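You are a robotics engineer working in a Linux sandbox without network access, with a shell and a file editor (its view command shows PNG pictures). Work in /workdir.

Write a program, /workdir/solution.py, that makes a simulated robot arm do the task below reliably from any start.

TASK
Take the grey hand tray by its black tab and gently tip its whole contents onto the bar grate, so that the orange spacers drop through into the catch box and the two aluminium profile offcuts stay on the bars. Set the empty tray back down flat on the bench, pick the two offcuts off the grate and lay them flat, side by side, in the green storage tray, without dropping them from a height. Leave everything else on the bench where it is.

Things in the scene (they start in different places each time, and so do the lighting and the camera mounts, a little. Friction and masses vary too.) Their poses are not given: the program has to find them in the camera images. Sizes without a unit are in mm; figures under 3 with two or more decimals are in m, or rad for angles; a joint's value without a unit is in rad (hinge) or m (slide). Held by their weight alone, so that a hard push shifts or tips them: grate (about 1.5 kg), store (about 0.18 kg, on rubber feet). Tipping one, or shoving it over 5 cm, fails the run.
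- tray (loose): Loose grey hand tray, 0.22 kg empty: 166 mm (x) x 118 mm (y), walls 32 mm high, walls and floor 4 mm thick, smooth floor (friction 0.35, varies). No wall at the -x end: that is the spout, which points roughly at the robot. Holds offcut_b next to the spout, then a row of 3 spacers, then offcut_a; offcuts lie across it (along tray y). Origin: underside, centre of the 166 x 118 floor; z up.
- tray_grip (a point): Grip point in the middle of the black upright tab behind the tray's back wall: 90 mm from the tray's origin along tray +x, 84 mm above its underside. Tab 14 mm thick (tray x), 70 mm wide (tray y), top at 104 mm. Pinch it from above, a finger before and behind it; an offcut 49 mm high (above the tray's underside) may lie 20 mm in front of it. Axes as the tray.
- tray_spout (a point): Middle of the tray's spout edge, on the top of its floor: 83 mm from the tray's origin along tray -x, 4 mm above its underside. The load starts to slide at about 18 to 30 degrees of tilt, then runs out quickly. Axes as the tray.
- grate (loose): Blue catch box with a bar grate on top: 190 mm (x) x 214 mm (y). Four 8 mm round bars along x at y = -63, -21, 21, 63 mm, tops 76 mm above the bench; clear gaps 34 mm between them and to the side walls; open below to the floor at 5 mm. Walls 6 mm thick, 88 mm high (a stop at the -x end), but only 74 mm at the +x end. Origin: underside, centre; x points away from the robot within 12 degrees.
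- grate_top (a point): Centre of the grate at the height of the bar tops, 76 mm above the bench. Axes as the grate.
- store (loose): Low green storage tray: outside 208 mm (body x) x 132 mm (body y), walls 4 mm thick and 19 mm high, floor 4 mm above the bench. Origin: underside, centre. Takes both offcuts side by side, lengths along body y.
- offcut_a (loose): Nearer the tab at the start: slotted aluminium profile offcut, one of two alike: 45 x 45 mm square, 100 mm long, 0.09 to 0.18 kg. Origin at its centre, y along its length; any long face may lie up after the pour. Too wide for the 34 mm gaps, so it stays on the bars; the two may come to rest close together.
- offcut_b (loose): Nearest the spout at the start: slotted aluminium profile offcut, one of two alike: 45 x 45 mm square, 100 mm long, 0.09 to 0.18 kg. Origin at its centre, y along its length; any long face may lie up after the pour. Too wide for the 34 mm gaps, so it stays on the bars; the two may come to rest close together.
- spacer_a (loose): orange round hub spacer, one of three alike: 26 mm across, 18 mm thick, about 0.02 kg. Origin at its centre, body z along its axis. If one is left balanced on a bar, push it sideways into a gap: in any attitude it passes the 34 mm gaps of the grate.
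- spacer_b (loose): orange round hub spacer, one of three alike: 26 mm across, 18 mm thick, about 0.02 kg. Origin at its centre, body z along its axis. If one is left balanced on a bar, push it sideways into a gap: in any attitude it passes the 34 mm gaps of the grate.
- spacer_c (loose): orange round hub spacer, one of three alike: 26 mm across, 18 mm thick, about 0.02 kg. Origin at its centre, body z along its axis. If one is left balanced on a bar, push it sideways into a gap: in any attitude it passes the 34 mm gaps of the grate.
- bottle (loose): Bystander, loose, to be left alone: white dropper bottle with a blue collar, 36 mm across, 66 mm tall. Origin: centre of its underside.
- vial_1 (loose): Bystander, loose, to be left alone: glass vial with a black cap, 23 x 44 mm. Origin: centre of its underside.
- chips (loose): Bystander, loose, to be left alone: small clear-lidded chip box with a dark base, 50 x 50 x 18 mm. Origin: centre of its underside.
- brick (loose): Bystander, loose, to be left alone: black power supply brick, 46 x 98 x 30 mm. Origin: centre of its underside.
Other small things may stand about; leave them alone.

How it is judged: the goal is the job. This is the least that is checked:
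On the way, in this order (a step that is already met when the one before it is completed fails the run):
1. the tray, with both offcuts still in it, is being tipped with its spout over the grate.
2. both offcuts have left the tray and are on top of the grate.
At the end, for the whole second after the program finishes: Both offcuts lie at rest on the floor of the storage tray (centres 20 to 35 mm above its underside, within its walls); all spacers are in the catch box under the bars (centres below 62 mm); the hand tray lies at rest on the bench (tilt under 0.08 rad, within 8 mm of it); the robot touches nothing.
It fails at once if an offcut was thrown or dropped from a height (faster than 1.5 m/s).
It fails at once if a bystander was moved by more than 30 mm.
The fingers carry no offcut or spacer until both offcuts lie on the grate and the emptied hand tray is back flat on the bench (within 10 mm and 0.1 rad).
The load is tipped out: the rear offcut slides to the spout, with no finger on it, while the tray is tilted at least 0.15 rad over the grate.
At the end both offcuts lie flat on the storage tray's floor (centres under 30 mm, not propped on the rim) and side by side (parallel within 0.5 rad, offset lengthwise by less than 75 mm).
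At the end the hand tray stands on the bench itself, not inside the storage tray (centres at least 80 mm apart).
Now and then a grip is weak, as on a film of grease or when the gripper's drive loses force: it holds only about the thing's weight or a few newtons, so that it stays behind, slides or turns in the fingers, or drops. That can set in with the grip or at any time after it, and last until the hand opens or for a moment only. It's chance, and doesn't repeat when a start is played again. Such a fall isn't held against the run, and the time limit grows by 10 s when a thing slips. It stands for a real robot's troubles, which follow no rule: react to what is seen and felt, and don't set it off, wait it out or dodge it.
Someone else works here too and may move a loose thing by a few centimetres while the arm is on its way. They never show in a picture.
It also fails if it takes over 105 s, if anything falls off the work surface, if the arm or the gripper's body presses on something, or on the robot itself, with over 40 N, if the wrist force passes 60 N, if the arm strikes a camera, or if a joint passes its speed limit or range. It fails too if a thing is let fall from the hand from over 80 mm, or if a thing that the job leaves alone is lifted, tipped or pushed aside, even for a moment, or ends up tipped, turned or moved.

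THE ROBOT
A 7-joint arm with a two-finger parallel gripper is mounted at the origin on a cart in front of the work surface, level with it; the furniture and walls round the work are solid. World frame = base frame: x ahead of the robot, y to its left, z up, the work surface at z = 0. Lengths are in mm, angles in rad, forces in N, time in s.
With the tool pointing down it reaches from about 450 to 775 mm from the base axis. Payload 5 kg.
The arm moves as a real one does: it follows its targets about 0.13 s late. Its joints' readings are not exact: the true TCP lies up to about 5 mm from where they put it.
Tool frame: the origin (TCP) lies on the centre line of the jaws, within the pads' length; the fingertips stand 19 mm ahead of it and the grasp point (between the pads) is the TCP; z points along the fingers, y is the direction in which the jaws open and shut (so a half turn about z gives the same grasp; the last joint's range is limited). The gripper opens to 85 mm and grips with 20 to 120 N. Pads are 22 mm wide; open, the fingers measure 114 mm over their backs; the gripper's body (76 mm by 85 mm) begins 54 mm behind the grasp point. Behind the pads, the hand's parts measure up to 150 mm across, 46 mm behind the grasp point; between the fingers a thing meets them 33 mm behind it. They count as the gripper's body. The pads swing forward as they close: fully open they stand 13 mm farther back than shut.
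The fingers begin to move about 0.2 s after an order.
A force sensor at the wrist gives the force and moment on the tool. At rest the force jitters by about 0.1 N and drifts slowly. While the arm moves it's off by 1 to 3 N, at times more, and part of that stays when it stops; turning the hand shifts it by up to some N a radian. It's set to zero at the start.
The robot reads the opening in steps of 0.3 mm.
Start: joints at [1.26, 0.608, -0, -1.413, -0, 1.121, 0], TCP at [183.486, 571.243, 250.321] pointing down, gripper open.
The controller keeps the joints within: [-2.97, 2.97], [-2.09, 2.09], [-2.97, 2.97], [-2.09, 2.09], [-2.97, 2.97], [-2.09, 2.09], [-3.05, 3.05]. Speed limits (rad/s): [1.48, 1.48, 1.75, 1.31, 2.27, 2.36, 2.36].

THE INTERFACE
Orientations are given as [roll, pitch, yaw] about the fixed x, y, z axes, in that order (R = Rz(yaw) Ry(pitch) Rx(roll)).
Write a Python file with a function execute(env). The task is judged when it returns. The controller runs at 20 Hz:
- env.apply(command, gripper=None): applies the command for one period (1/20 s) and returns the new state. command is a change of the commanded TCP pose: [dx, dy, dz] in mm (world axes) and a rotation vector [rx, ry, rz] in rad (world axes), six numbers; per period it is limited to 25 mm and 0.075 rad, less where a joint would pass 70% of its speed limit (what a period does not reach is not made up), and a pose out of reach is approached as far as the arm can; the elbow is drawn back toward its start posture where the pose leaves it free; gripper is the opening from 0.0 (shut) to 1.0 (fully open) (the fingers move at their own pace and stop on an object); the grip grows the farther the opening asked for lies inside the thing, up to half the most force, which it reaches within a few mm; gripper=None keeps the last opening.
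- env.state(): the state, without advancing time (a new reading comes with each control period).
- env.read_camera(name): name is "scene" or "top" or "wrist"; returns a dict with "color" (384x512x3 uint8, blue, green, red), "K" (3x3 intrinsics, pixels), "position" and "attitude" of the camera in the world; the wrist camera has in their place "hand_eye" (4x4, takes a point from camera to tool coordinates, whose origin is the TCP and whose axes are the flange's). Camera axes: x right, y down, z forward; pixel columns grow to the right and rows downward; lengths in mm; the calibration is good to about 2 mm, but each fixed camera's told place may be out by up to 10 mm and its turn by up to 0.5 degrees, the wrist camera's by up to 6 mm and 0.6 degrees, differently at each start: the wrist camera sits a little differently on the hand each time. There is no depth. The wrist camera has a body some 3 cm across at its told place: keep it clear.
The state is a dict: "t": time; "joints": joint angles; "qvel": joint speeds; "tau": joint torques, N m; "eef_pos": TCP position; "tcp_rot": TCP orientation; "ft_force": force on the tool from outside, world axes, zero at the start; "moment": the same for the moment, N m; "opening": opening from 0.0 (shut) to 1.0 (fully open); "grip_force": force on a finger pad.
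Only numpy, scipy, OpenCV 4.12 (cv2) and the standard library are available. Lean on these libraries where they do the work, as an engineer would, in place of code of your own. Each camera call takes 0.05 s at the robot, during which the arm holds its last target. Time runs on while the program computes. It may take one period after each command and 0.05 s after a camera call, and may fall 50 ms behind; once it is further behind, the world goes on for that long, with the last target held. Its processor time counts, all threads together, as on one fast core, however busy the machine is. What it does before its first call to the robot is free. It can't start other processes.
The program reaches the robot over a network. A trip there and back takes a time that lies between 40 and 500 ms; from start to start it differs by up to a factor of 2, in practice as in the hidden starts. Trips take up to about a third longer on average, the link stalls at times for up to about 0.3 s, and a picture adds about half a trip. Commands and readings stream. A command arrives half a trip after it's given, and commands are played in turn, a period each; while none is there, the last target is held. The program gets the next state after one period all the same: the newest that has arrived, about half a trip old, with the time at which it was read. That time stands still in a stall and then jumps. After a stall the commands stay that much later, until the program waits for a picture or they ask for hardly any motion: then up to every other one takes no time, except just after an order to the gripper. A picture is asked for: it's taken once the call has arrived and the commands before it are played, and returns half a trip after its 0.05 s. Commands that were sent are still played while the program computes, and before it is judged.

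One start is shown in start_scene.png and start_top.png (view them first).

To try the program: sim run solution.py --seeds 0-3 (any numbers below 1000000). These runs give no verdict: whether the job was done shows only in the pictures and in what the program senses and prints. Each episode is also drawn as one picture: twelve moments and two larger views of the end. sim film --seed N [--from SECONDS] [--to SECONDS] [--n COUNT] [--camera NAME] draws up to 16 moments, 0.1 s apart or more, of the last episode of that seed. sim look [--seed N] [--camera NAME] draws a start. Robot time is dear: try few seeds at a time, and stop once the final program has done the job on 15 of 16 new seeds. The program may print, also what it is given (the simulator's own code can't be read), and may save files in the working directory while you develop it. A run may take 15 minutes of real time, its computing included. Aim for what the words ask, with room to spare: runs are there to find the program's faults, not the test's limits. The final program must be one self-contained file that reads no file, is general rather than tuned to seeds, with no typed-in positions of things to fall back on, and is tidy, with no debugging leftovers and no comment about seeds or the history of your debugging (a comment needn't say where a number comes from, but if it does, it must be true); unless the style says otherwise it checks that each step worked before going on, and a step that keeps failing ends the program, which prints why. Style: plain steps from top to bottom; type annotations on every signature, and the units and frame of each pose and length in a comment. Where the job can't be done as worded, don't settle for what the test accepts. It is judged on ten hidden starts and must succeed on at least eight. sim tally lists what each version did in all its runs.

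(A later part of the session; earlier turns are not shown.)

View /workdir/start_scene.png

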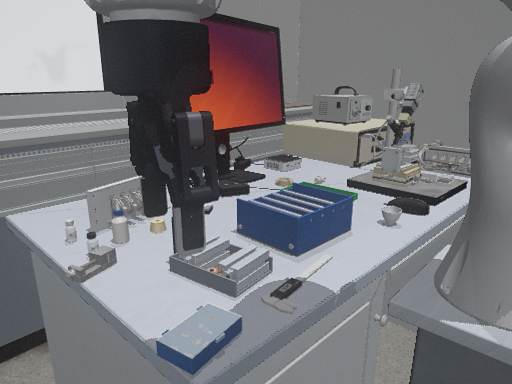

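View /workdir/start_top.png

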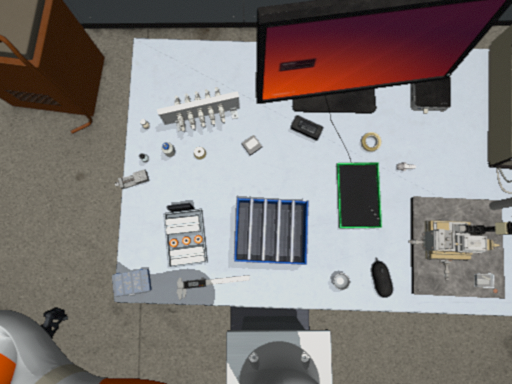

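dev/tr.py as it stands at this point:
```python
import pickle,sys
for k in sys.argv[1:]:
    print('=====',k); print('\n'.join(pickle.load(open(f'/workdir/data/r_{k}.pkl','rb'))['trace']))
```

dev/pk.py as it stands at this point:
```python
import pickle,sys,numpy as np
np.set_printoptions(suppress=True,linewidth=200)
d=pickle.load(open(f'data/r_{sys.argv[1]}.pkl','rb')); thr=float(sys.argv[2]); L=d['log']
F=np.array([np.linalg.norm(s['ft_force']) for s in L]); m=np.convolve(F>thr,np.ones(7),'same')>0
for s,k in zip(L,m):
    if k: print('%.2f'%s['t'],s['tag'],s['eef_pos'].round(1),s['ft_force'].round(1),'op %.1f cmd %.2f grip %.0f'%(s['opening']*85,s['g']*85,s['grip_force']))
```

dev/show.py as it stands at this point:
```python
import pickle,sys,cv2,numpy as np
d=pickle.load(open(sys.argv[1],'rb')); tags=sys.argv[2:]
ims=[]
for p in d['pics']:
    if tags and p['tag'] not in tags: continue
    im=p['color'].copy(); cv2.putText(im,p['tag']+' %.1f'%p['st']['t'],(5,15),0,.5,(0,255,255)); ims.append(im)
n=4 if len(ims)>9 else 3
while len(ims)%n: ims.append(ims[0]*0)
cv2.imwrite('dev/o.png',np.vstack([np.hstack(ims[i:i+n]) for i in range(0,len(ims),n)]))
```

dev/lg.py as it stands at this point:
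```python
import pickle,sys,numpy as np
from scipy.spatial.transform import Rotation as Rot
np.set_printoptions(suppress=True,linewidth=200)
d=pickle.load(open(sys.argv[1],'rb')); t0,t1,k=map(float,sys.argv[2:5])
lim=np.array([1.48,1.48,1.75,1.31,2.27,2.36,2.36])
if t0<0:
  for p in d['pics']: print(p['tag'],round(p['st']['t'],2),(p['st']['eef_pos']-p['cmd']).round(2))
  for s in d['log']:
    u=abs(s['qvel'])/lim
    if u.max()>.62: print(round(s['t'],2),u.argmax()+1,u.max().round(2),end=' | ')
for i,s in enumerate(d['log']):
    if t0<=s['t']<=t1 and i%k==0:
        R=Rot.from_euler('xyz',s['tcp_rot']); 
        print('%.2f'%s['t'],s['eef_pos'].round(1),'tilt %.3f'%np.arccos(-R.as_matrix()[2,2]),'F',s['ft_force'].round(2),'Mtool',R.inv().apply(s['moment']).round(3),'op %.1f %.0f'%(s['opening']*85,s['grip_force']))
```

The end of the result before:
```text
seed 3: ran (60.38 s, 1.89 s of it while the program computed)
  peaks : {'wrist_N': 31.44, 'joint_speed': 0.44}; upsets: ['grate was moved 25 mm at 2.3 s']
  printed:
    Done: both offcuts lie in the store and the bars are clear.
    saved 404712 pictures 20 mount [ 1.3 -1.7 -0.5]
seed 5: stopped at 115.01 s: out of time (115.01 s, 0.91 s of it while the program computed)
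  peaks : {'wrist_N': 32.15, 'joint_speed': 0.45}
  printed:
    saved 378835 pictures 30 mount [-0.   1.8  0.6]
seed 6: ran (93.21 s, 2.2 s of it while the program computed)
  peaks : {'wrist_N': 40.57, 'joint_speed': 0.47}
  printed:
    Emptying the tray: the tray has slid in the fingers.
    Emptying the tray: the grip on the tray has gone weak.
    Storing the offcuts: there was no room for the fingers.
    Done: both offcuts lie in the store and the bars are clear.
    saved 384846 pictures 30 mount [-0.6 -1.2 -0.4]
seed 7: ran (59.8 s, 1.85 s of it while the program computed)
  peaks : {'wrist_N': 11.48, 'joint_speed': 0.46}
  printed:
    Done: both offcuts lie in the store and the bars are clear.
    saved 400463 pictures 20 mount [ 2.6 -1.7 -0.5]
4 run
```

```bash
cd /workdir; python3 dev/tr.py 378835 384846 | grep -v "weakest\|rim_sc"; for k in 404712 378835 384846 400463; do echo == $k; python3 dev/pk.py $k 14 | head -50; done; python3 dev/show.py data/r_378835.pkl; cp dev/o.png dev/o2.png;  python3 dev/show.py data/r_384846.pkl
```

```text
===== 378835
   0.4 survey_from_above -> [(415.5 332.0 0.0 0.10) (495.2 46.5 0.0 -0.09) (491.9 -238.5 0.0 -0.11)]
   3.7 fit_box -> [(502.3 47.7 -4.0 -0.09) n=195]
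   5.2 fit_box -> [(502.2 49.1 -3.7 -0.08) n=191]
   6.7 fit_box -> [(501.4 49.9 -3.4 -0.09) n=182]
   6.7 calibrate_wrist_camera -> None
   8.4 find_tray -> (424.2 338.9 -3.7 0.13)
   8.4 find_offcuts -> [(464.7 346.9 45.3 0.15) (369.2 331.8 45.3 0.11)]
   8.4 spacers_in_tray -> [-8.9 -2.5]
   8.4 inspect_tray -> [2 True]
   9.8 find_tray -> (424.1 340.0 -3.7 0.11)
  11.9 spacers_in_tray -> [-7.9 -2.5]
  12.9 spacers_in_tray -> [-7.8 -2.4]
  13.9 pick_up_tray -> None
  16.9 spacers_in_tray -> [-7.7 -2. ]
  16.9 fit_box -> [(498.7 49.2 -3.7 -0.08) n=68]
  20.5 spacers_in_tray -> None
  26.1 pour -> None
  31.1 put_tray_down -> None
  32.9 find_tray -> (424.3 338.2 -3.7 0.13)
  32.9 find_offcuts -> [(473.6 350.8 45.3 0.11)]
  32.9 spacers_in_tray -> None
  32.9 inspect_tray -> [1 False]
  34.1 find_tray -> (424.2 339.1 -3.7 0.12)
  36.2 spacers_in_tray -> None
  38.4 pick_up_tray -> None
  41.5 fit_box -> [(498.6 49.3 -3.7 -0.08) n=70]
  47.2 pour -> None
  52.1 put_tray_down -> None
  53.9 find_tray -> (424.3 338.2 -3.7 0.13)
  53.9 find_offcuts -> [(473.6 350.8 45.3 0.11)]
  53.9 spacers_in_tray -> None
  53.9 inspect_tray -> [1 False]
  55.3 find_tray -> (424.8 340.8 -3.7 0.11)
  57.4 spacers_in_tray -> None
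  59.4 pick_up_tray -> None
  62.5 fit_box -> [(498.6 49.2 -3.7 -0.08) n=69]
  68.2 pour -> None
  73.2 put_tray_down -> None
  75.0 find_tray -> (425.1 338.3 -3.7 0.13)
  75.1 find_offcuts -> [(473.3 351.0 45.3 0.09)]
  75.1 spacers_in_tray -> None
  75.1 inspect_tray -> [1 False]
  76.3 find_tray -> (424.8 340.1 -3.7 0.11)
  78.4 spacers_in_tray -> None
  80.4 pick_up_tray -> None
  83.4 fit_box -> [(498.7 49.2 -3.7 -0.08) n=69]
  89.1 pour -> None
  94.2 put_tray_down -> None
  96.0 find_tray -> (425.1 338.3 -3.7 0.13)
  96.1 find_offcuts -> [(474.1 350.4 45.3 0.09)]
  96.1 spacers_in_tray -> None
  96.1 inspect_tray -> [1 False]
  97.3 find_tray -> (425.0 339.2 -3.7 0.12)
  99.8 spacers_in_tray -> None
 101.8 pick_up_tray -> None
 104.9 fit_box -> [(498.6 49.2 -3.7 -0.08) n=71]
 110.6 pour -> None
===== 384846
   0.2 survey_from_above -> [(465.0 273.7 0.0 0.51) (481.0 18.9 0.0 -0.04) (580.2 -230.0 0.0 -0.04)]
   3.8 fit_box -> [(481.5 23.5 2.9 -0.04) n=195]
   5.3 fit_box -> [(482.9 22.1 3.2 -0.04) n=191]
   6.8 fit_box -> [(484.7 21.8 3.9 -0.04) n=185]
   6.8 calibrate_wrist_camera -> None
   8.5 find_tray -> (474.4 286.5 2.8 0.47)
   8.6 find_offcuts -> [(506.7 305.7 51.8 0.48) (424.7 258.2 51.8 0.47)]
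   8.6 spacers_in_tray -> [-9.6 -4.1]
   8.6 inspect_tray -> [2 True]
   9.7 find_tray -> (475.1 285.2 2.8 0.47)
  12.0 spacers_in_tray -> [-10.4  -2.2]
  13.1 spacers_in_tray -> [-10.2  -2.2]
  14.1 pick_up_tray -> None
  17.5 spacers_in_tray -> [-8.5 -0.5]
  17.5 pour !! Setback('the tray has slid in the fingers')
  22.9 put_tray_down -> None
  24.6 find_tray -> (474.5 284.7 2.8 0.48)
  24.7 find_offcuts -> [(422.4 256.3 51.8 0.47) (505.6 304.5 51.8 0.48)]
  24.7 spacers_in_tray -> [-10.8  -1. ]
  24.7 inspect_tray -> [2 True]
  26.0 find_tray -> (475.0 287.0 2.8 0.46)
  28.1 spacers_in_tray -> [-11.1  -1.9]
  30.6 pick_up_tray !! Setback('the grip on the tray has gone weak')
  32.2 find_tray -> (474.5 284.7 2.8 0.48)
  32.3 find_offcuts -> [(504.9 304.1 51.8 0.49) (422.1 255.3 51.8 0.48)]
  32.3 spacers_in_tray -> [-11.1  -2.4]
  32.3 inspect_tray -> [2 True]
  33.5 find_tray -> (474.7 285.9 2.8 0.47)
  35.5 spacers_in_tray -> [-11.3  -1.7]
  36.7 spacers_in_tray -> [-11.2  -1.6]
  37.6 pick_up_tray -> None
  41.0 spacers_in_tray -> [-11.3  -1.6]
  41.0 fit_box -> [(481.7 24.9 2.8 -0.04) n=62]
  44.7 spacers_in_tray -> None
  50.3 pour -> None
  55.2 put_tray_down -> None
  57.1 find_tray -> (474.1 285.4 2.8 0.48)
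  57.1 find_offcuts -> []
  57.1 spacers_in_tray -> None
  57.1 inspect_tray -> [0 False]
  58.7 fit_box -> [(484.2 24.8 2.8 -0.04) n=160]
  58.9 find_offcuts -> [(417.3 25.0 123.8 -0.06) (476.0 26.9 123.8 -0.04)]
  58.9 offcuts_on_grate -> [(417.3 25.0 123.8 -0.06) (476.0 26.9 123.8 -0.04)]
  58.9 best_pick -> None
  63.8 push -> None
  63.8 pick_up_offcut !! Setback('there was no room for the fingers')
  64.9 fit_box -> [(484.2 24.9 2.8 -0.04) n=151]
  65.1 find_offcuts -> [(416.6 25.1 123.8 -0.05) (474.6 -15.5 123.8 -0.04)]
  65.1 offcuts_on_grate -> [(416.6 25.1 123.8 -0.05) (474.6 -15.5 123.8 -0.04)]
  65.2 best_pick -> pick (474.6 -15.5 123.8 -0.04) along -36 play 12 draw 0
  66.5 find_offcuts -> [(475.4 -15.5 123.8 -0.03)]
  69.0 pick_up_offcut -> (0.0 -36.0 -9.0 1.57)
  71.4 fit_box -> [(582.6 -224.7 6.0 -0.03) n=111]
  74.5 lay_in_store -> None
  76.1 fit_box -> [(582.1 -224.5 6.0 -0.03) n=166]
  76.4 find_offcuts -> [(620.3 -224.9 55.0 -0.01)]
  76.4 inspect_store -> []
  78.2 fit_box -> [(484.2 24.9 2.8 -0.04) n=162]
  78.3 find_offcuts -> [(417.3 25.0 123.8 -0.06)]
  78.3 offcuts_on_grate -> [(417.3 25.0 123.8 -0.06)]
  78.3 best_pick -> pick (417.3 25.0 123.8 -0.06) along 0 play 12 draw 9
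  79.7 find_offcuts -> [(418.8 24.2 123.8 -0.04)]
  82.7 pick_up_offcut -> (0.0 0.0 -9.0 1.57)
  84.9 fit_box -> [(582.7 -224.7 5.2 -0.04) n=140]
  85.0 find_offcuts -> [(621.0 -224.9 54.2 -0.01)]
  88.0 lay_in_store -> None
  89.7 fit_box -> [(582.4 -224.7 5.2 -0.04) n=166]
  89.9 find_offcuts -> [(620.6 -225.1 54.2 -0.01) (544.9 -221.2 54.2 -0.03)]
  89.9 inspect_store -> []
  91.7 fit_box -> [(484.2 24.8 2.8 -0.04) n=185]
  91.7 clear_bars -> None
== 404712
40.94 lay_in_store [ 539.9 -240.1   53. ] [ 0.8  0.3 -2.1] op 44.6 cmd 44.54 grip 11
40.99 lay_in_store [ 539.9 -240.    50.9] [ 0.3 -0.7 -1.8] op 44.6 cmd 44.54 grip 11
41.04 lay_in_store [ 539.9 -240.1   49. ] [-0.2 -0.4 -2.2] op 44.6 cmd 44.54 grip 11
41.09 lay_in_store [ 539.9 -240.1   47.5] [-7.3  2.2 27.6] op 44.6 cmd 44.54 grip 14
41.10 lay_in_store [ 539.9 -240.1   47.4] [-6.8  1.9 28.2] op 44.6 cmd 44.54 grip 14
41.18 lay_in_store [ 540.1 -240.2   46.1] [-6.8  1.5 28.2] op 44.6 cmd 59.00 grip 15
41.23 lay_in_store [ 540.1 -240.3   45.7] [-6.9  1.4 28.6] op 44.6 cmd 59.00 grip 15
41.29 lay_in_store [ 540.2 -240.3   45.4] [-6.8  1.3 29. ] op 44.6 cmd 59.00 grip 15
41.33 lay_in_store [ 540.2 -240.3   45.3] [-7.2  1.5 29. ] op 44.6 cmd 59.00 grip 15
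41.39 lay_in_store [ 540.2 -240.3   45.2] [-6.9  1.4 29.5] op 44.6 cmd 59.00 grip 15
41.44 lay_in_store [ 540.2 -240.3   45.2] [-7.2  1.6 30.1] op 44.6 cmd 59.00 grip 15
41.48 lay_in_store [ 540.2 -240.3   45.1] [-1.9  0.7 -1.3] op 47.0 cmd 59.00 grip 0
41.54 lay_in_store [ 540.1 -240.1   44.6] [-0.4  0.2 -0.9] op 55.3 cmd 59.00 grip 0
41.58 lay_in_store [ 540.  -240.1   44.5] [ 0.1  0.2 -0.4] op 58.5 cmd 59.00 grip 0
== 378835
72.42 put_tray_down [513.5 350.   90.2] [ 0.1 -0.  -2.2] op 13.9 cmd 13.73 grip 13
72.47 put_tray_down [513.5 350.   87.7] [-0.1 -0.2 -2. ] op 13.9 cmd 13.73 grip 13
72.53 put_tray_down [513.5 350.   85.8] [-0.5 -0.3 -2.6] op 13.9 cmd 50.00 grip 13
72.58 put_tray_down [513.5 350.   84.2] [-3.1 -2.8 20.2] op 13.9 cmd 50.00 grip 17
72.61 put_tray_down [513.7 350.   83.8] [-4.7 -3.9 30.6] op 13.9 cmd 50.00 grip 17
72.67 put_tray_down [513.8 350.2  83.1] [-5.7 -3.6 30.5] op 13.9 cmd 50.00 grip 17
72.73 put_tray_down [513.8 350.2  82.6] [-6.1 -3.8 30.5] op 13.9 cmd 50.00 grip 17
72.78 put_tray_down [513.8 350.3  82.4] [-6.2 -3.6 30.6] op 13.9 cmd 50.00 grip 17
72.83 put_tray_down [513.8 350.3  82.3] [-6.3 -3.6 30.8] op 13.9 cmd 50.00 grip 17
72.88 put_tray_down [513.8 350.3  82.2] [-6.4 -3.5 31.6] op 13.9 cmd 50.00 grip 17
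72.93 put_tray_down [513.8 350.3  82.2] [-6.5 -3.9 31.8] op 13.9 cmd 50.00 grip 17
72.97 put_tray_down [513.7 350.2  81.8] [-0.2 -0.8 -0.2] op 18.6 cmd 50.00 grip 0
73.01 put_tray_down [513.6 350.1  81.5] [ 0.  -0.5 -0.1] op 23.4 cmd 50.00 grip 0
73.08 put_tray_down [513.5 350.   81.3] [-0.  -0.5 -0. ] op 34.6 cmd 50.00 grip 0
== 384846
22.11 put_tray_down [554.6 327.2  95.5] [-1.3  0.2 -5.9] op 13.9 cmd 13.69 grip 16
22.15 put_tray_down [554.6 327.2  93.8] [-0.9 -0.7 -5.4] op 13.9 cmd 50.00 grip 16
22.22 put_tray_down [554.6 327.2  91.4] [-2.1  1.2  3.9] op 13.9 cmd 50.00 grip 16
22.27 put_tray_down [554.9 327.4  90.8] [-7.3 -3.8 36.2] op 13.9 cmd 50.00 grip 19
22.32 put_tray_down [555.  327.5  90.2] [-8.6 -3.9 35.3] op 13.9 cmd 50.00 grip 20
22.36 put_tray_down [555.  327.5  89.7] [-8.8 -4.2 35.8] op 13.9 cmd 50.00 grip 20
22.41 put_tray_down [555.  327.5  89.4] [-8.6 -4.1 36. ] op 13.9 cmd 50.00 grip 20
22.46 put_tray_down [555.  327.5  89.2] [-8.5 -3.9 36.7] op 13.9 cmd 50.00 grip 20
22.52 put_tray_down [555.  327.5  89.1] [-9.4 -4.4 39.1] op 13.9 cmd 50.00 grip 21
22.57 put_tray_down [555.  327.5  89.2] [-9.6 -4.7 39.6] op 13.9 cmd 50.00 grip 21
22.62 put_tray_down [555.1 327.5  89. ] [0.7 1.  0. ] op 15.1 cmd 50.00 grip 0
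22.67 put_tray_down [554.8 327.4  88.2] [-1.3  0.2 -1.1] op 22.2 cmd 50.00 grip 0
22.72 put_tray_down [554.7 327.3  87.9] [-1.   0.6 -0.4] op 29.6 cmd 50.00 grip 0
29.58 pick_up_tray [554.3 326.2 101.7] [-0.2  0.2 -3.7] op 13.6 cmd 13.80 grip 19
29.62 pick_up_tray [554.3 326.2 101.7] [-0.8 -0.3 -1.3] op 13.6 cmd 13.80 grip 19
29.68 pick_up_tray [554.3 326.3 101.5] [-3.  -1.5  9.2] op 13.9 cmd 13.80 grip 8
29.73 pick_up_tray [554.5 326.3 101.3] [-4.4 -2.3 15.1] op 13.9 cmd 13.80 grip 8
29.77 pick_up_tray [554.5 326.3 100.6] [-4.8 -2.5 15.4] op 13.9 cmd 13.80 grip 8
29.82 pick_up_tray [554.5 326.3  99.5] [-4.8 -2.2 15.7] op 13.9 cmd 13.80 grip 9
29.88 pick_up_tray [554.5 326.4  98.2] [-4.7 -1.8 16.3] op 13.9 cmd 70.00 grip 9
29.93 pick_up_tray [554.5 326.4  96.7] [-5.2 -1.4 16.3] op 13.9 cmd 70.00 grip 9
29.96 pick_up_tray [554.5 326.4  95.9] [-4.5 -1.4 16.7] op 13.9 cmd 70.00 grip 10
30.02 pick_up_tray [554.5 326.4  95.1] [-4.3 -1.5 17.4] op 13.9 cmd 70.00 grip 10
30.07 pick_up_tray [554.5 326.4  94.8] [-4.7 -1.5 17.3] op 13.9 cmd 70.00 grip 10
30.13 pick_up_tray [554.5 326.4  94.7] [-4.7 -1.5 17.5] op 13.9 cmd 70.00 grip 10
30.18 pick_up_tray [554.5 326.4  94.6] [-4.8 -1.6 17.6] op 13.9 cmd 70.00 grip 10
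30.22 pick_up_tray [554.4 326.3  94.3] [-1.1  0.2  0.2] op 18.6 cmd 70.00 grip 0
30.27 pick_up_tray [554.3 326.3  94. ] [-1.  -0.1  0.3] op 27.2 cmd 70.00 grip 0
30.32 pick_up_tray [554.3 326.3  94. ] [-0.8 -0.2  0.1] op 34.6 cmd 70.00 grip 0
== 400463
```

```bash
cd /workdir; python3 dev/show.py data/r_378835.pkl 10_inspect_tray 11_pick_up_tray 14_pour; cp dev/o.png dev/o2.png; python3 dev/lg.py data/r_384846.pkl 11 17.6 3; echo; python3 dev/lg.py data/r_384846.pkl 27 29.6 2; echo;  python3 dev/lg.py data/r_404712.pkl 34.5 41 4; python3 dev/tr.py 404712 400463| grep -v "weakest\|rim_sc" | grep "fit_box\|find_off\|best"; python3 dev/show.py data/r_384846.pkl
```

View /workdir/dev/o2.png

View /workdir/dev/o.png

```text
11.12 [554.6 327.3  86.8] tilt 0.000 F [-1.37 -0.03  0.4 ] Mtool [ 0.03   0.004 -0.002] op 18.0 0
11.28 [554.6 327.3  86.8] tilt 0.000 F [-1.48  0.07  0.42] Mtool [ 0.028 -0.005  0.004] op 17.4 0
11.43 [554.6 327.3  86.8] tilt 0.000 F [-1.21 -0.08  0.4 ] Mtool [ 0.023 -0.001  0.011] op 14.8 0
11.57 [554.7 327.3  86.9] tilt 0.000 F [-2.54 -0.96  2.28] Mtool [-0.078  0.007  0.01 ] op 13.6 26
12.07 [554.7 327.3  86.9] tilt 0.000 F [-2.53 -0.84  2.99] Mtool [-0.01  -0.005  0.009] op 13.3 58
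12.22 [554.6 327.3  87. ] tilt 0.000 F [-1.38 -0.08 -4.51] Mtool [-0.355  0.017  0.015] op 13.3 58
12.38 [554.5 327.2  89.3] tilt 0.000 F [-0.9  -0.25 -5.13] Mtool [-0.4   -0.016  0.027] op 13.3 58
12.53 [554.6 327.2  91.8] tilt 0.000 F [-0.4   0.01 -6.17] Mtool [-0.454 -0.01   0.022] op 13.3 58
12.67 [554.6 327.2  96.4] tilt 0.000 F [-1.37 -0.41 -5.76] Mtool [-0.403  0.015  0.004] op 13.3 58
13.21 [554.6 327.2 101.6] tilt 0.000 F [-0.56  0.18 -5.91] Mtool [-0.419  0.025  0.003] op 13.3 58
13.36 [554.5 327.2 101.9] tilt 0.000 F [-0.81  0.07 -6.69] Mtool [-0.433  0.016 -0.005] op 13.3 58
13.52 [554.5 327.2 109. ] tilt 0.001 F [-0.83  0.41 -7.87] Mtool [-0.427  0.015  0.015] op 13.3 58
13.65 [554.5 327.2 124.9] tilt 0.001 F [-0.72 -0.09 -7.33] Mtool [-0.429  0.011  0.027] op 13.3 58
13.80 [554.7 327.3 150.4] tilt 0.000 F [-0.36 -0.34 -4.01] Mtool [-0.393  0.009  0.003] op 13.3 59
13.96 [554.7 327.3 178.5] tilt 0.000 F [-0.66 -0.12 -6.1 ] Mtool [-0.404  0.017  0.01 ] op 13.3 58
14.10 [554.8 327.3 200.1] tilt 0.000 F [-1.46  0.07 -4.6 ] Mtool [-0.395  0.022  0.004] op 13.3 59
14.26 [554.7 327.3 214.9] tilt 0.000 F [-0.7  -0.22 -4.09] Mtool [-0.393  0.019  0.02 ] op 13.3 59
14.39 [554.8 326.7 218.2] tilt 0.000 F [-0.93  0.51 -5.13] Mtool [-0.424  0.051  0.013] op 13.3 59
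14.56 [555.9 322.3 218.8] tilt 0.002 F [-1.01  0.37 -5.1 ] Mtool [-0.44   0.057  0.018] op 13.3 59
14.59 [556.3 320.8 218.9] tilt 0.002 F [-0.78  0.84 -5.27] Mtool [-0.414  0.055  0.002] op 13.3 59
14.86 [560.5 304.7 219.9] tilt 0.007 F [-0.8  -0.96 -5.23] Mtool [-0.378 -0.115 -0.019] op 13.3 58
15.00 [561.1 301.8 220. ] tilt 0.008 F [-1.54  1.72 -5.53] Mtool [-0.433  0.22   0.037] op 13.3 59
15.17 [564.8 286.9 220.8] tilt 0.013 F [-0.9   0.69 -5.64] Mtool [-0.396  0.047  0.032] op 13.3 58
15.31 [569.1 269.  221.9] tilt 0.019 F [-1.14 -0.58 -5.53] Mtool [-0.252  0.01  -0.002] op 13.3 58
15.47 [574.4 246.  223.1] tilt 0.027 F [-2.39 -0.02 -4.55] Mtool [0.067 0.03  0.01 ] op 13.0 63
15.60 [579.  224.6 224.3] tilt 0.034 F [-0.16  0.63 -6.41] Mtool [-0.35   0.049  0.012] op 13.0 63
15.76 [584.5 197.7 225.8] tilt 0.042 F [-0.67 -0.08 -5.99] Mtool [-0.31   0.046 -0.007] op 13.0 63
15.91 [589.6 171.4 227.3] tilt 0.051 F [-0.35  0.12 -6.07] Mtool [-0.288  0.026 -0.002] op 13.0 63
16.05 [594.  146.6 228.7] tilt 0.059 F [-1.07  0.38 -4.93] Mtool [-0.269  0.026  0.019] op 13.0 63
16.22 [598.7 118.4 230.2] tilt 0.068 F [-0.85 -0.39 -4.48] Mtool [-0.265 -0.002 -0.004] op 13.0 63
16.36 [602.1  96.  231.4] tilt 0.075 F [-0.43 -0.16 -5.57] Mtool [-0.239  0.002  0.01 ] op 13.0 63
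16.51 [605.2  74.4 232.6] tilt 0.082 F [-0.6   0.5  -5.41] Mtool [-0.219  0.001  0.004] op 13.0 63
16.67 [607.8  54.8 233.6] tilt 0.088 F [ 0.25 -0.47 -5.37] Mtool [-0.207 -0.022 -0.004] op 13.0 63
16.80 [609.4  41.4 234.3] tilt 0.093 F [-0.61 -0.51 -5.41] Mtool [-0.189 -0.049  0.027] op 13.0 63
16.95 [610.8  29.9 234.9] tilt 0.096 F [-0.41 -0.57 -4.82] Mtool [-0.206 -0.047  0.003] op 13.0 63
17.56 [612.   19.3 235.5] tilt 0.100 F [-0.48  0.52 -5.82] Mtool [-0.173  0.005 -0.03 ] op 13.0 63

27.05 [554.3 326.2  86.9] tilt 0.000 F [-0.85 -0.25  0.34] Mtool [0.012 0.009 0.014] op 61.8 0
27.12 [554.3 326.2  86.8] tilt 0.000 F [-0.83 -0.32  0.02] Mtool [ 0.028 -0.002  0.02 ] op 50.8 0
27.24 [554.3 326.3  86.8] tilt 0.000 F [-0.97 -0.16  0.15] Mtool [ 0.019 -0.01   0.018] op 33.1 0
27.35 [554.3 326.3  86.8] tilt 0.000 F [-0.76 -0.39  0.17] Mtool [ 0.016 -0.002  0.018] op 18.3 0
27.44 [554.3 326.3  86.8] tilt 0.000 F [-0.93 -0.41  0.28] Mtool [0.016 0.008 0.012] op 17.7 0
27.54 [554.3 326.3  86.8] tilt 0.000 F [-0.93 -0.31  0.22] Mtool [ 0.019 -0.01   0.01 ] op 16.3 0
27.64 [554.4 326.3  86.8] tilt 0.000 F [ 2.36  1.6  -0.36] Mtool [-0.581  0.035  0.042] op 14.8 1
27.73 [554.4 326.3  86.9] tilt 0.000 F [-1.12  0.46  1.03] Mtool [-0.179  0.144  0.109] op 13.9 7
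28.16 [554.4 326.3  86.9] tilt 0.000 F [-1.27 -0.21  1.76] Mtool [-0.307  0.027  0.056] op 13.6 33
28.25 [554.4 326.3  86.9] tilt 0.000 F [-1.24 -0.3   1.73] Mtool [-0.3   -0.002  0.048] op 13.6 33
28.32 [554.4 326.3  86.9] tilt 0.000 F [-0.49  0.31 -2.64] Mtool [-0.418  0.025  0.033] op 13.6 33
28.45 [554.3 326.2  88. ] tilt 0.000 F [-0.55  0.56 -3.88] Mtool [-0.447  0.024  0.017] op 13.6 32
28.55 [554.3 326.2  91.1] tilt 0.000 F [-0.8   0.04 -3.26] Mtool [-0.338 -0.002  0.03 ] op 13.6 30
28.66 [554.3 326.2  95.7] tilt 0.000 F [-1.38  0.06 -3.01] Mtool [-0.169  0.012  0.031] op 13.6 25
28.76 [554.3 326.2  99.3] tilt 0.000 F [-1.14 -0.31 -2.62] Mtool [-0.089  0.004  0.016] op 13.3 29
28.85 [554.3 326.2 101. ] tilt 0.000 F [-0.92 -0.37 -2.62] Mtool [-0.109  0.002  0.025] op 13.3 32
29.23 [554.3 326.2 101.7] tilt 0.000 F [-0.53 -0.53 -2.75] Mtool [-0.174 -0.063  0.01 ] op 13.3 32
29.32 [554.3 326.2 101.7] tilt 0.000 F [-0.45 -0.39 -2.99] Mtool [-0.199 -0.046  0.017] op 13.3 32
29.40 [554.3 326.2 101.7] tilt 0.000 F [-0.62 -0.39 -3.08] Mtool [-0.192 -0.048  0.016] op 13.3 32
29.53 [554.3 326.2 101.7] tilt 0.000 F [-0.35 -0.04 -3.76] Mtool [-0.251  0.001  0.015] op 13.6 19

34.64 [455.4  40.4 129.7] tilt 0.000 F [ 0.06 -0.19 -0.38] Mtool [-0.001 -0.01   0.007] op 68.9 0
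34.84 [455.5  40.2 117.7] tilt 0.000 F [-0.01 -0.16 -0.58] Mtool [-0.01  -0.014 -0.   ] op 68.9 0
35.04 [455.6  40.1 113.3] tilt 0.000 F [-0.39 -0.14 -1.07] Mtool [ 0.004 -0.    -0.007] op 68.9 0
35.24 [455.7  40.1 113. ] tilt 0.000 F [-0.18 -0.21 -0.85] Mtool [ 0.007 -0.016  0.004] op 50.3 0
35.44 [455.7  40.1 113. ] tilt 0.000 F [-0.4  -0.16 -0.49] Mtool [ 0.001 -0.001  0.004] op 47.6 0
35.63 [455.6  40.1 113. ] tilt 0.000 F [-0.75 -0.35  0.03] Mtool [ 0.075 -0.016  0.01 ] op 44.9 0
35.84 [455.7  40.1 113.2] tilt 0.000 F [-2.47 -0.44 10.34] Mtool [ 0.52  -0.038  0.006] op 44.0 59
36.03 [455.5  40.1 115.6] tilt 0.000 F [-0.06  0.15 -3.19] Mtool [-0.001 -0.008 -0.002] op 43.8 61
36.24 [455.6  40.1 134.6] tilt 0.000 F [-0.17  0.21 -2.52] Mtool [ 0.003 -0.016  0.004] op 43.8 61
36.44 [455.8  40.1 158.4] tilt 0.000 F [-0.38 -0.56 -1.14] Mtool [0.003 0.004 0.01 ] op 44.3 28
36.64 [455.9  39.2 168.2] tilt 0.000 F [-0.83  0.75 -1.39] Mtool [ 0.015  0.046 -0.009] op 43.5 69
36.83 [459.1  26.9 168.9] tilt 0.000 F [-1.29  1.27 -1.93] Mtool [0.003 0.055 0.005] op 43.5 69
37.03 [467.2  -4.1 169. ] tilt 0.000 F [-0.38  0.16 -2.4 ] Mtool [ 0.011  0.05  -0.006] op 43.5 69
37.23 [478.7 -47.9 169. ] tilt 0.000 F [-0.31  0.69 -2.58] Mtool [0.008 0.018 0.009] op 43.5 69
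37.44 [ 494.1 -107.1  169. ] tilt 0.000 F [ 0.29 -0.74 -1.4 ] Mtool [-0.    -0.011 -0.003] op 43.5 69
37.63 [ 507.9 -160.9  169. ] tilt 0.000 F [ 1.   -0.65 -1.7 ] Mtool [-0.006 -0.036  0.014] op 43.5 69
37.84 [ 521.1 -212.8  169. ] tilt 0.000 F [-0.02 -1.33 -1.28] Mtool [-0.017 -0.067 -0.005] op 43.5 69
38.04 [ 530.2 -249.2  169. ] tilt 0.000 F [ 0.6  -0.94 -1.4 ] Mtool [-0.028 -0.075 -0.017] op 43.5 69
38.24 [ 534.7 -267.4  168.9] tilt 0.000 F [ 0.06 -1.22 -2.06] Mtool [-0.037 -0.078 -0.006] op 43.5 69
38.64 [ 535.5 -270.3  169. ] tilt 0.000 F [ 0.1  -0.33 -2.02] Mtool [-0.008 -0.021 -0.004] op 43.5 69
38.83 [ 535.8 -268.8  167.4] tilt 0.000 F [-0.36 -0.98 -1.58] Mtool [-0.002 -0.054  0.005] op 43.5 69
39.03 [ 537.4 -257.7  156.4] tilt 0.000 F [-0.25 -0.35 -1.42] Mtool [ 0.004 -0.023 -0.006] op 43.5 69
39.23 [ 539.3 -244.7  143.6] tilt 0.000 F [ 0.08  0.76 -2.77] Mtool [-0.008  0.025 -0.   ] op 43.5 69
39.44 [ 540.  -240.3  136.3] tilt 0.000 F [ 0.22 -0.35 -0.95] Mtool [-0.001 -0.001  0.008] op 43.5 69
39.62 [ 540.1 -240.1  119.7] tilt 0.000 F [ 0.13  0.16 -1.47] Mtool [-0.003 -0.012 -0.008] op 44.6 11
39.84 [ 540.  -240.1   91.9] tilt 0.000 F [-0.81 -0.31 -3.24] Mtool [-0.007 -0.009  0.005] op 44.6 11
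40.03 [ 539.8 -240.    78.1] tilt 0.001 F [-0.27 -0.2  -2.43] Mtool [-0.008 -0.014  0.006] op 44.6 11
40.24 [ 539.9 -240.1   76.4] tilt 0.000 F [-0.09  0.   -2.3 ] Mtool [-0.016 -0.002 -0.007] op 44.6 11
40.44 [ 540.  -240.1   74.7] tilt 0.000 F [ 0.14 -0.35 -1.9 ] Mtool [-0.011 -0.016 -0.007] op 44.6 11
40.64 [ 540.  -240.1   67.9] tilt 0.000 F [-0.44 -0.01 -1.76] Mtool [ 0.    -0.019  0.003] op 44.6 11
40.83 [ 540.  -240.1   58.3] tilt 0.000 F [ 0.01  0.26 -1.3 ] Mtool [-0.009 -0.011  0.007] op 44.6 11
   3.6 fit_box -> [(441.3 41.2 1.2 0.04) n=194]
   5.0 fit_box -> [(441.8 39.5 1.0 0.04) n=192]
   6.4 fit_box -> [(443.0 38.2 1.6 0.04) n=183]
   8.0 find_offcuts -> [(425.9 271.1 50.0 0.28) (519.0 297.6 50.0 0.30)]
  15.7 fit_box -> [(442.3 41.8 1.0 0.03) n=65]
  30.8 find_offcuts -> []
  32.4 fit_box -> [(444.4 40.8 1.0 0.03) n=161]
  32.7 find_offcuts -> [(454.9 40.9 122.0 0.03) (377.6 38.9 122.0 0.03)]
  32.7 best_pick -> pick (454.9 40.9 122.0 0.03) along 0 play 12 draw 0
  33.9 find_offcuts -> [(455.7 40.1 122.0 0.03)]
  38.5 fit_box -> [(502.1 -236.9 3.4 -0.08) n=141]
  43.2 fit_box -> [(502.0 -237.1 3.4 -0.08) n=166]
  43.5 find_offcuts -> [(541.0 -239.2 52.4 -0.09)]
  45.1 fit_box -> [(444.6 41.1 1.0 0.03) n=161]
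  45.4 find_offcuts -> [(377.8 39.9 122.0 0.04)]
  45.4 best_pick -> pick (377.8 39.9 122.0 0.04) along 0 play 12 draw 45
  46.6 find_offcuts -> [(378.6 38.3 122.0 0.04)]
  52.2 fit_box -> [(502.4 -237.4 3.3 -0.08) n=139]
  52.3 find_offcuts -> [(541.4 -239.2 52.3 -0.09)]
  56.9 fit_box -> [(502.1 -237.1 3.3 -0.08) n=166]
  57.3 find_offcuts -> [(465.6 -233.0 52.3 -0.09) (541.8 -239.4 52.3 -0.09)]
  59.0 fit_box -> [(444.6 40.9 1.0 0.03) n=184]
   3.4 fit_box -> [(485.1 53.6 0.1 -0.10) n=195]
   4.9 fit_box -> [(485.5 51.1 0.4 -0.10) n=193]
   6.2 fit_box -> [(487.0 49.4 0.9 -0.10) n=183]
   7.9 find_offcuts -> [(430.9 300.1 48.9 0.18) (522.4 313.0 48.9 0.17)]
  15.8 fit_box -> [(487.5 52.1 -0.1 -0.10) n=65]
  31.3 find_offcuts -> []
  32.9 fit_box -> [(488.9 52.6 -0.1 -0.10) n=161]
  33.2 find_offcuts -> [(421.5 58.0 120.9 -0.10) (499.1 48.2 120.9 -0.10)]
  33.2 best_pick -> pick (421.5 58.0 120.9 -0.10) along 0 play 12 draw 0
  34.5 find_offcuts -> [(423.0 57.9 120.9 -0.10)]
  39.2 fit_box -> [(520.0 -210.6 2.1 0.09) n=139]
  43.9 fit_box -> [(520.0 -210.6 2.1 0.09) n=166]
  44.1 find_offcuts -> [(557.9 -205.6 51.1 0.09)]
  45.8 fit_box -> [(489.0 53.0 -0.1 -0.10) n=190]
  46.0 find_offcuts -> [(499.2 48.6 120.9 -0.10)]
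  46.0 best_pick -> pick (499.2 48.6 120.9 -0.10) along 0 play 12 draw 0
  47.2 find_offcuts -> [(499.9 47.7 120.9 -0.09)]
  51.7 fit_box -> [(520.2 -210.6 2.2 0.09) n=139]
  51.8 find_offcuts -> [(558.2 -205.9 51.2 0.09)]
  56.4 fit_box -> [(520.3 -210.6 2.2 0.09) n=166]
  56.7 find_offcuts -> [(558.3 -206.3 51.2 0.09) (482.0 -212.7 51.2 0.10)]
  58.4 fit_box -> [(489.1 52.8 -0.1 -0.10) n=185]
```

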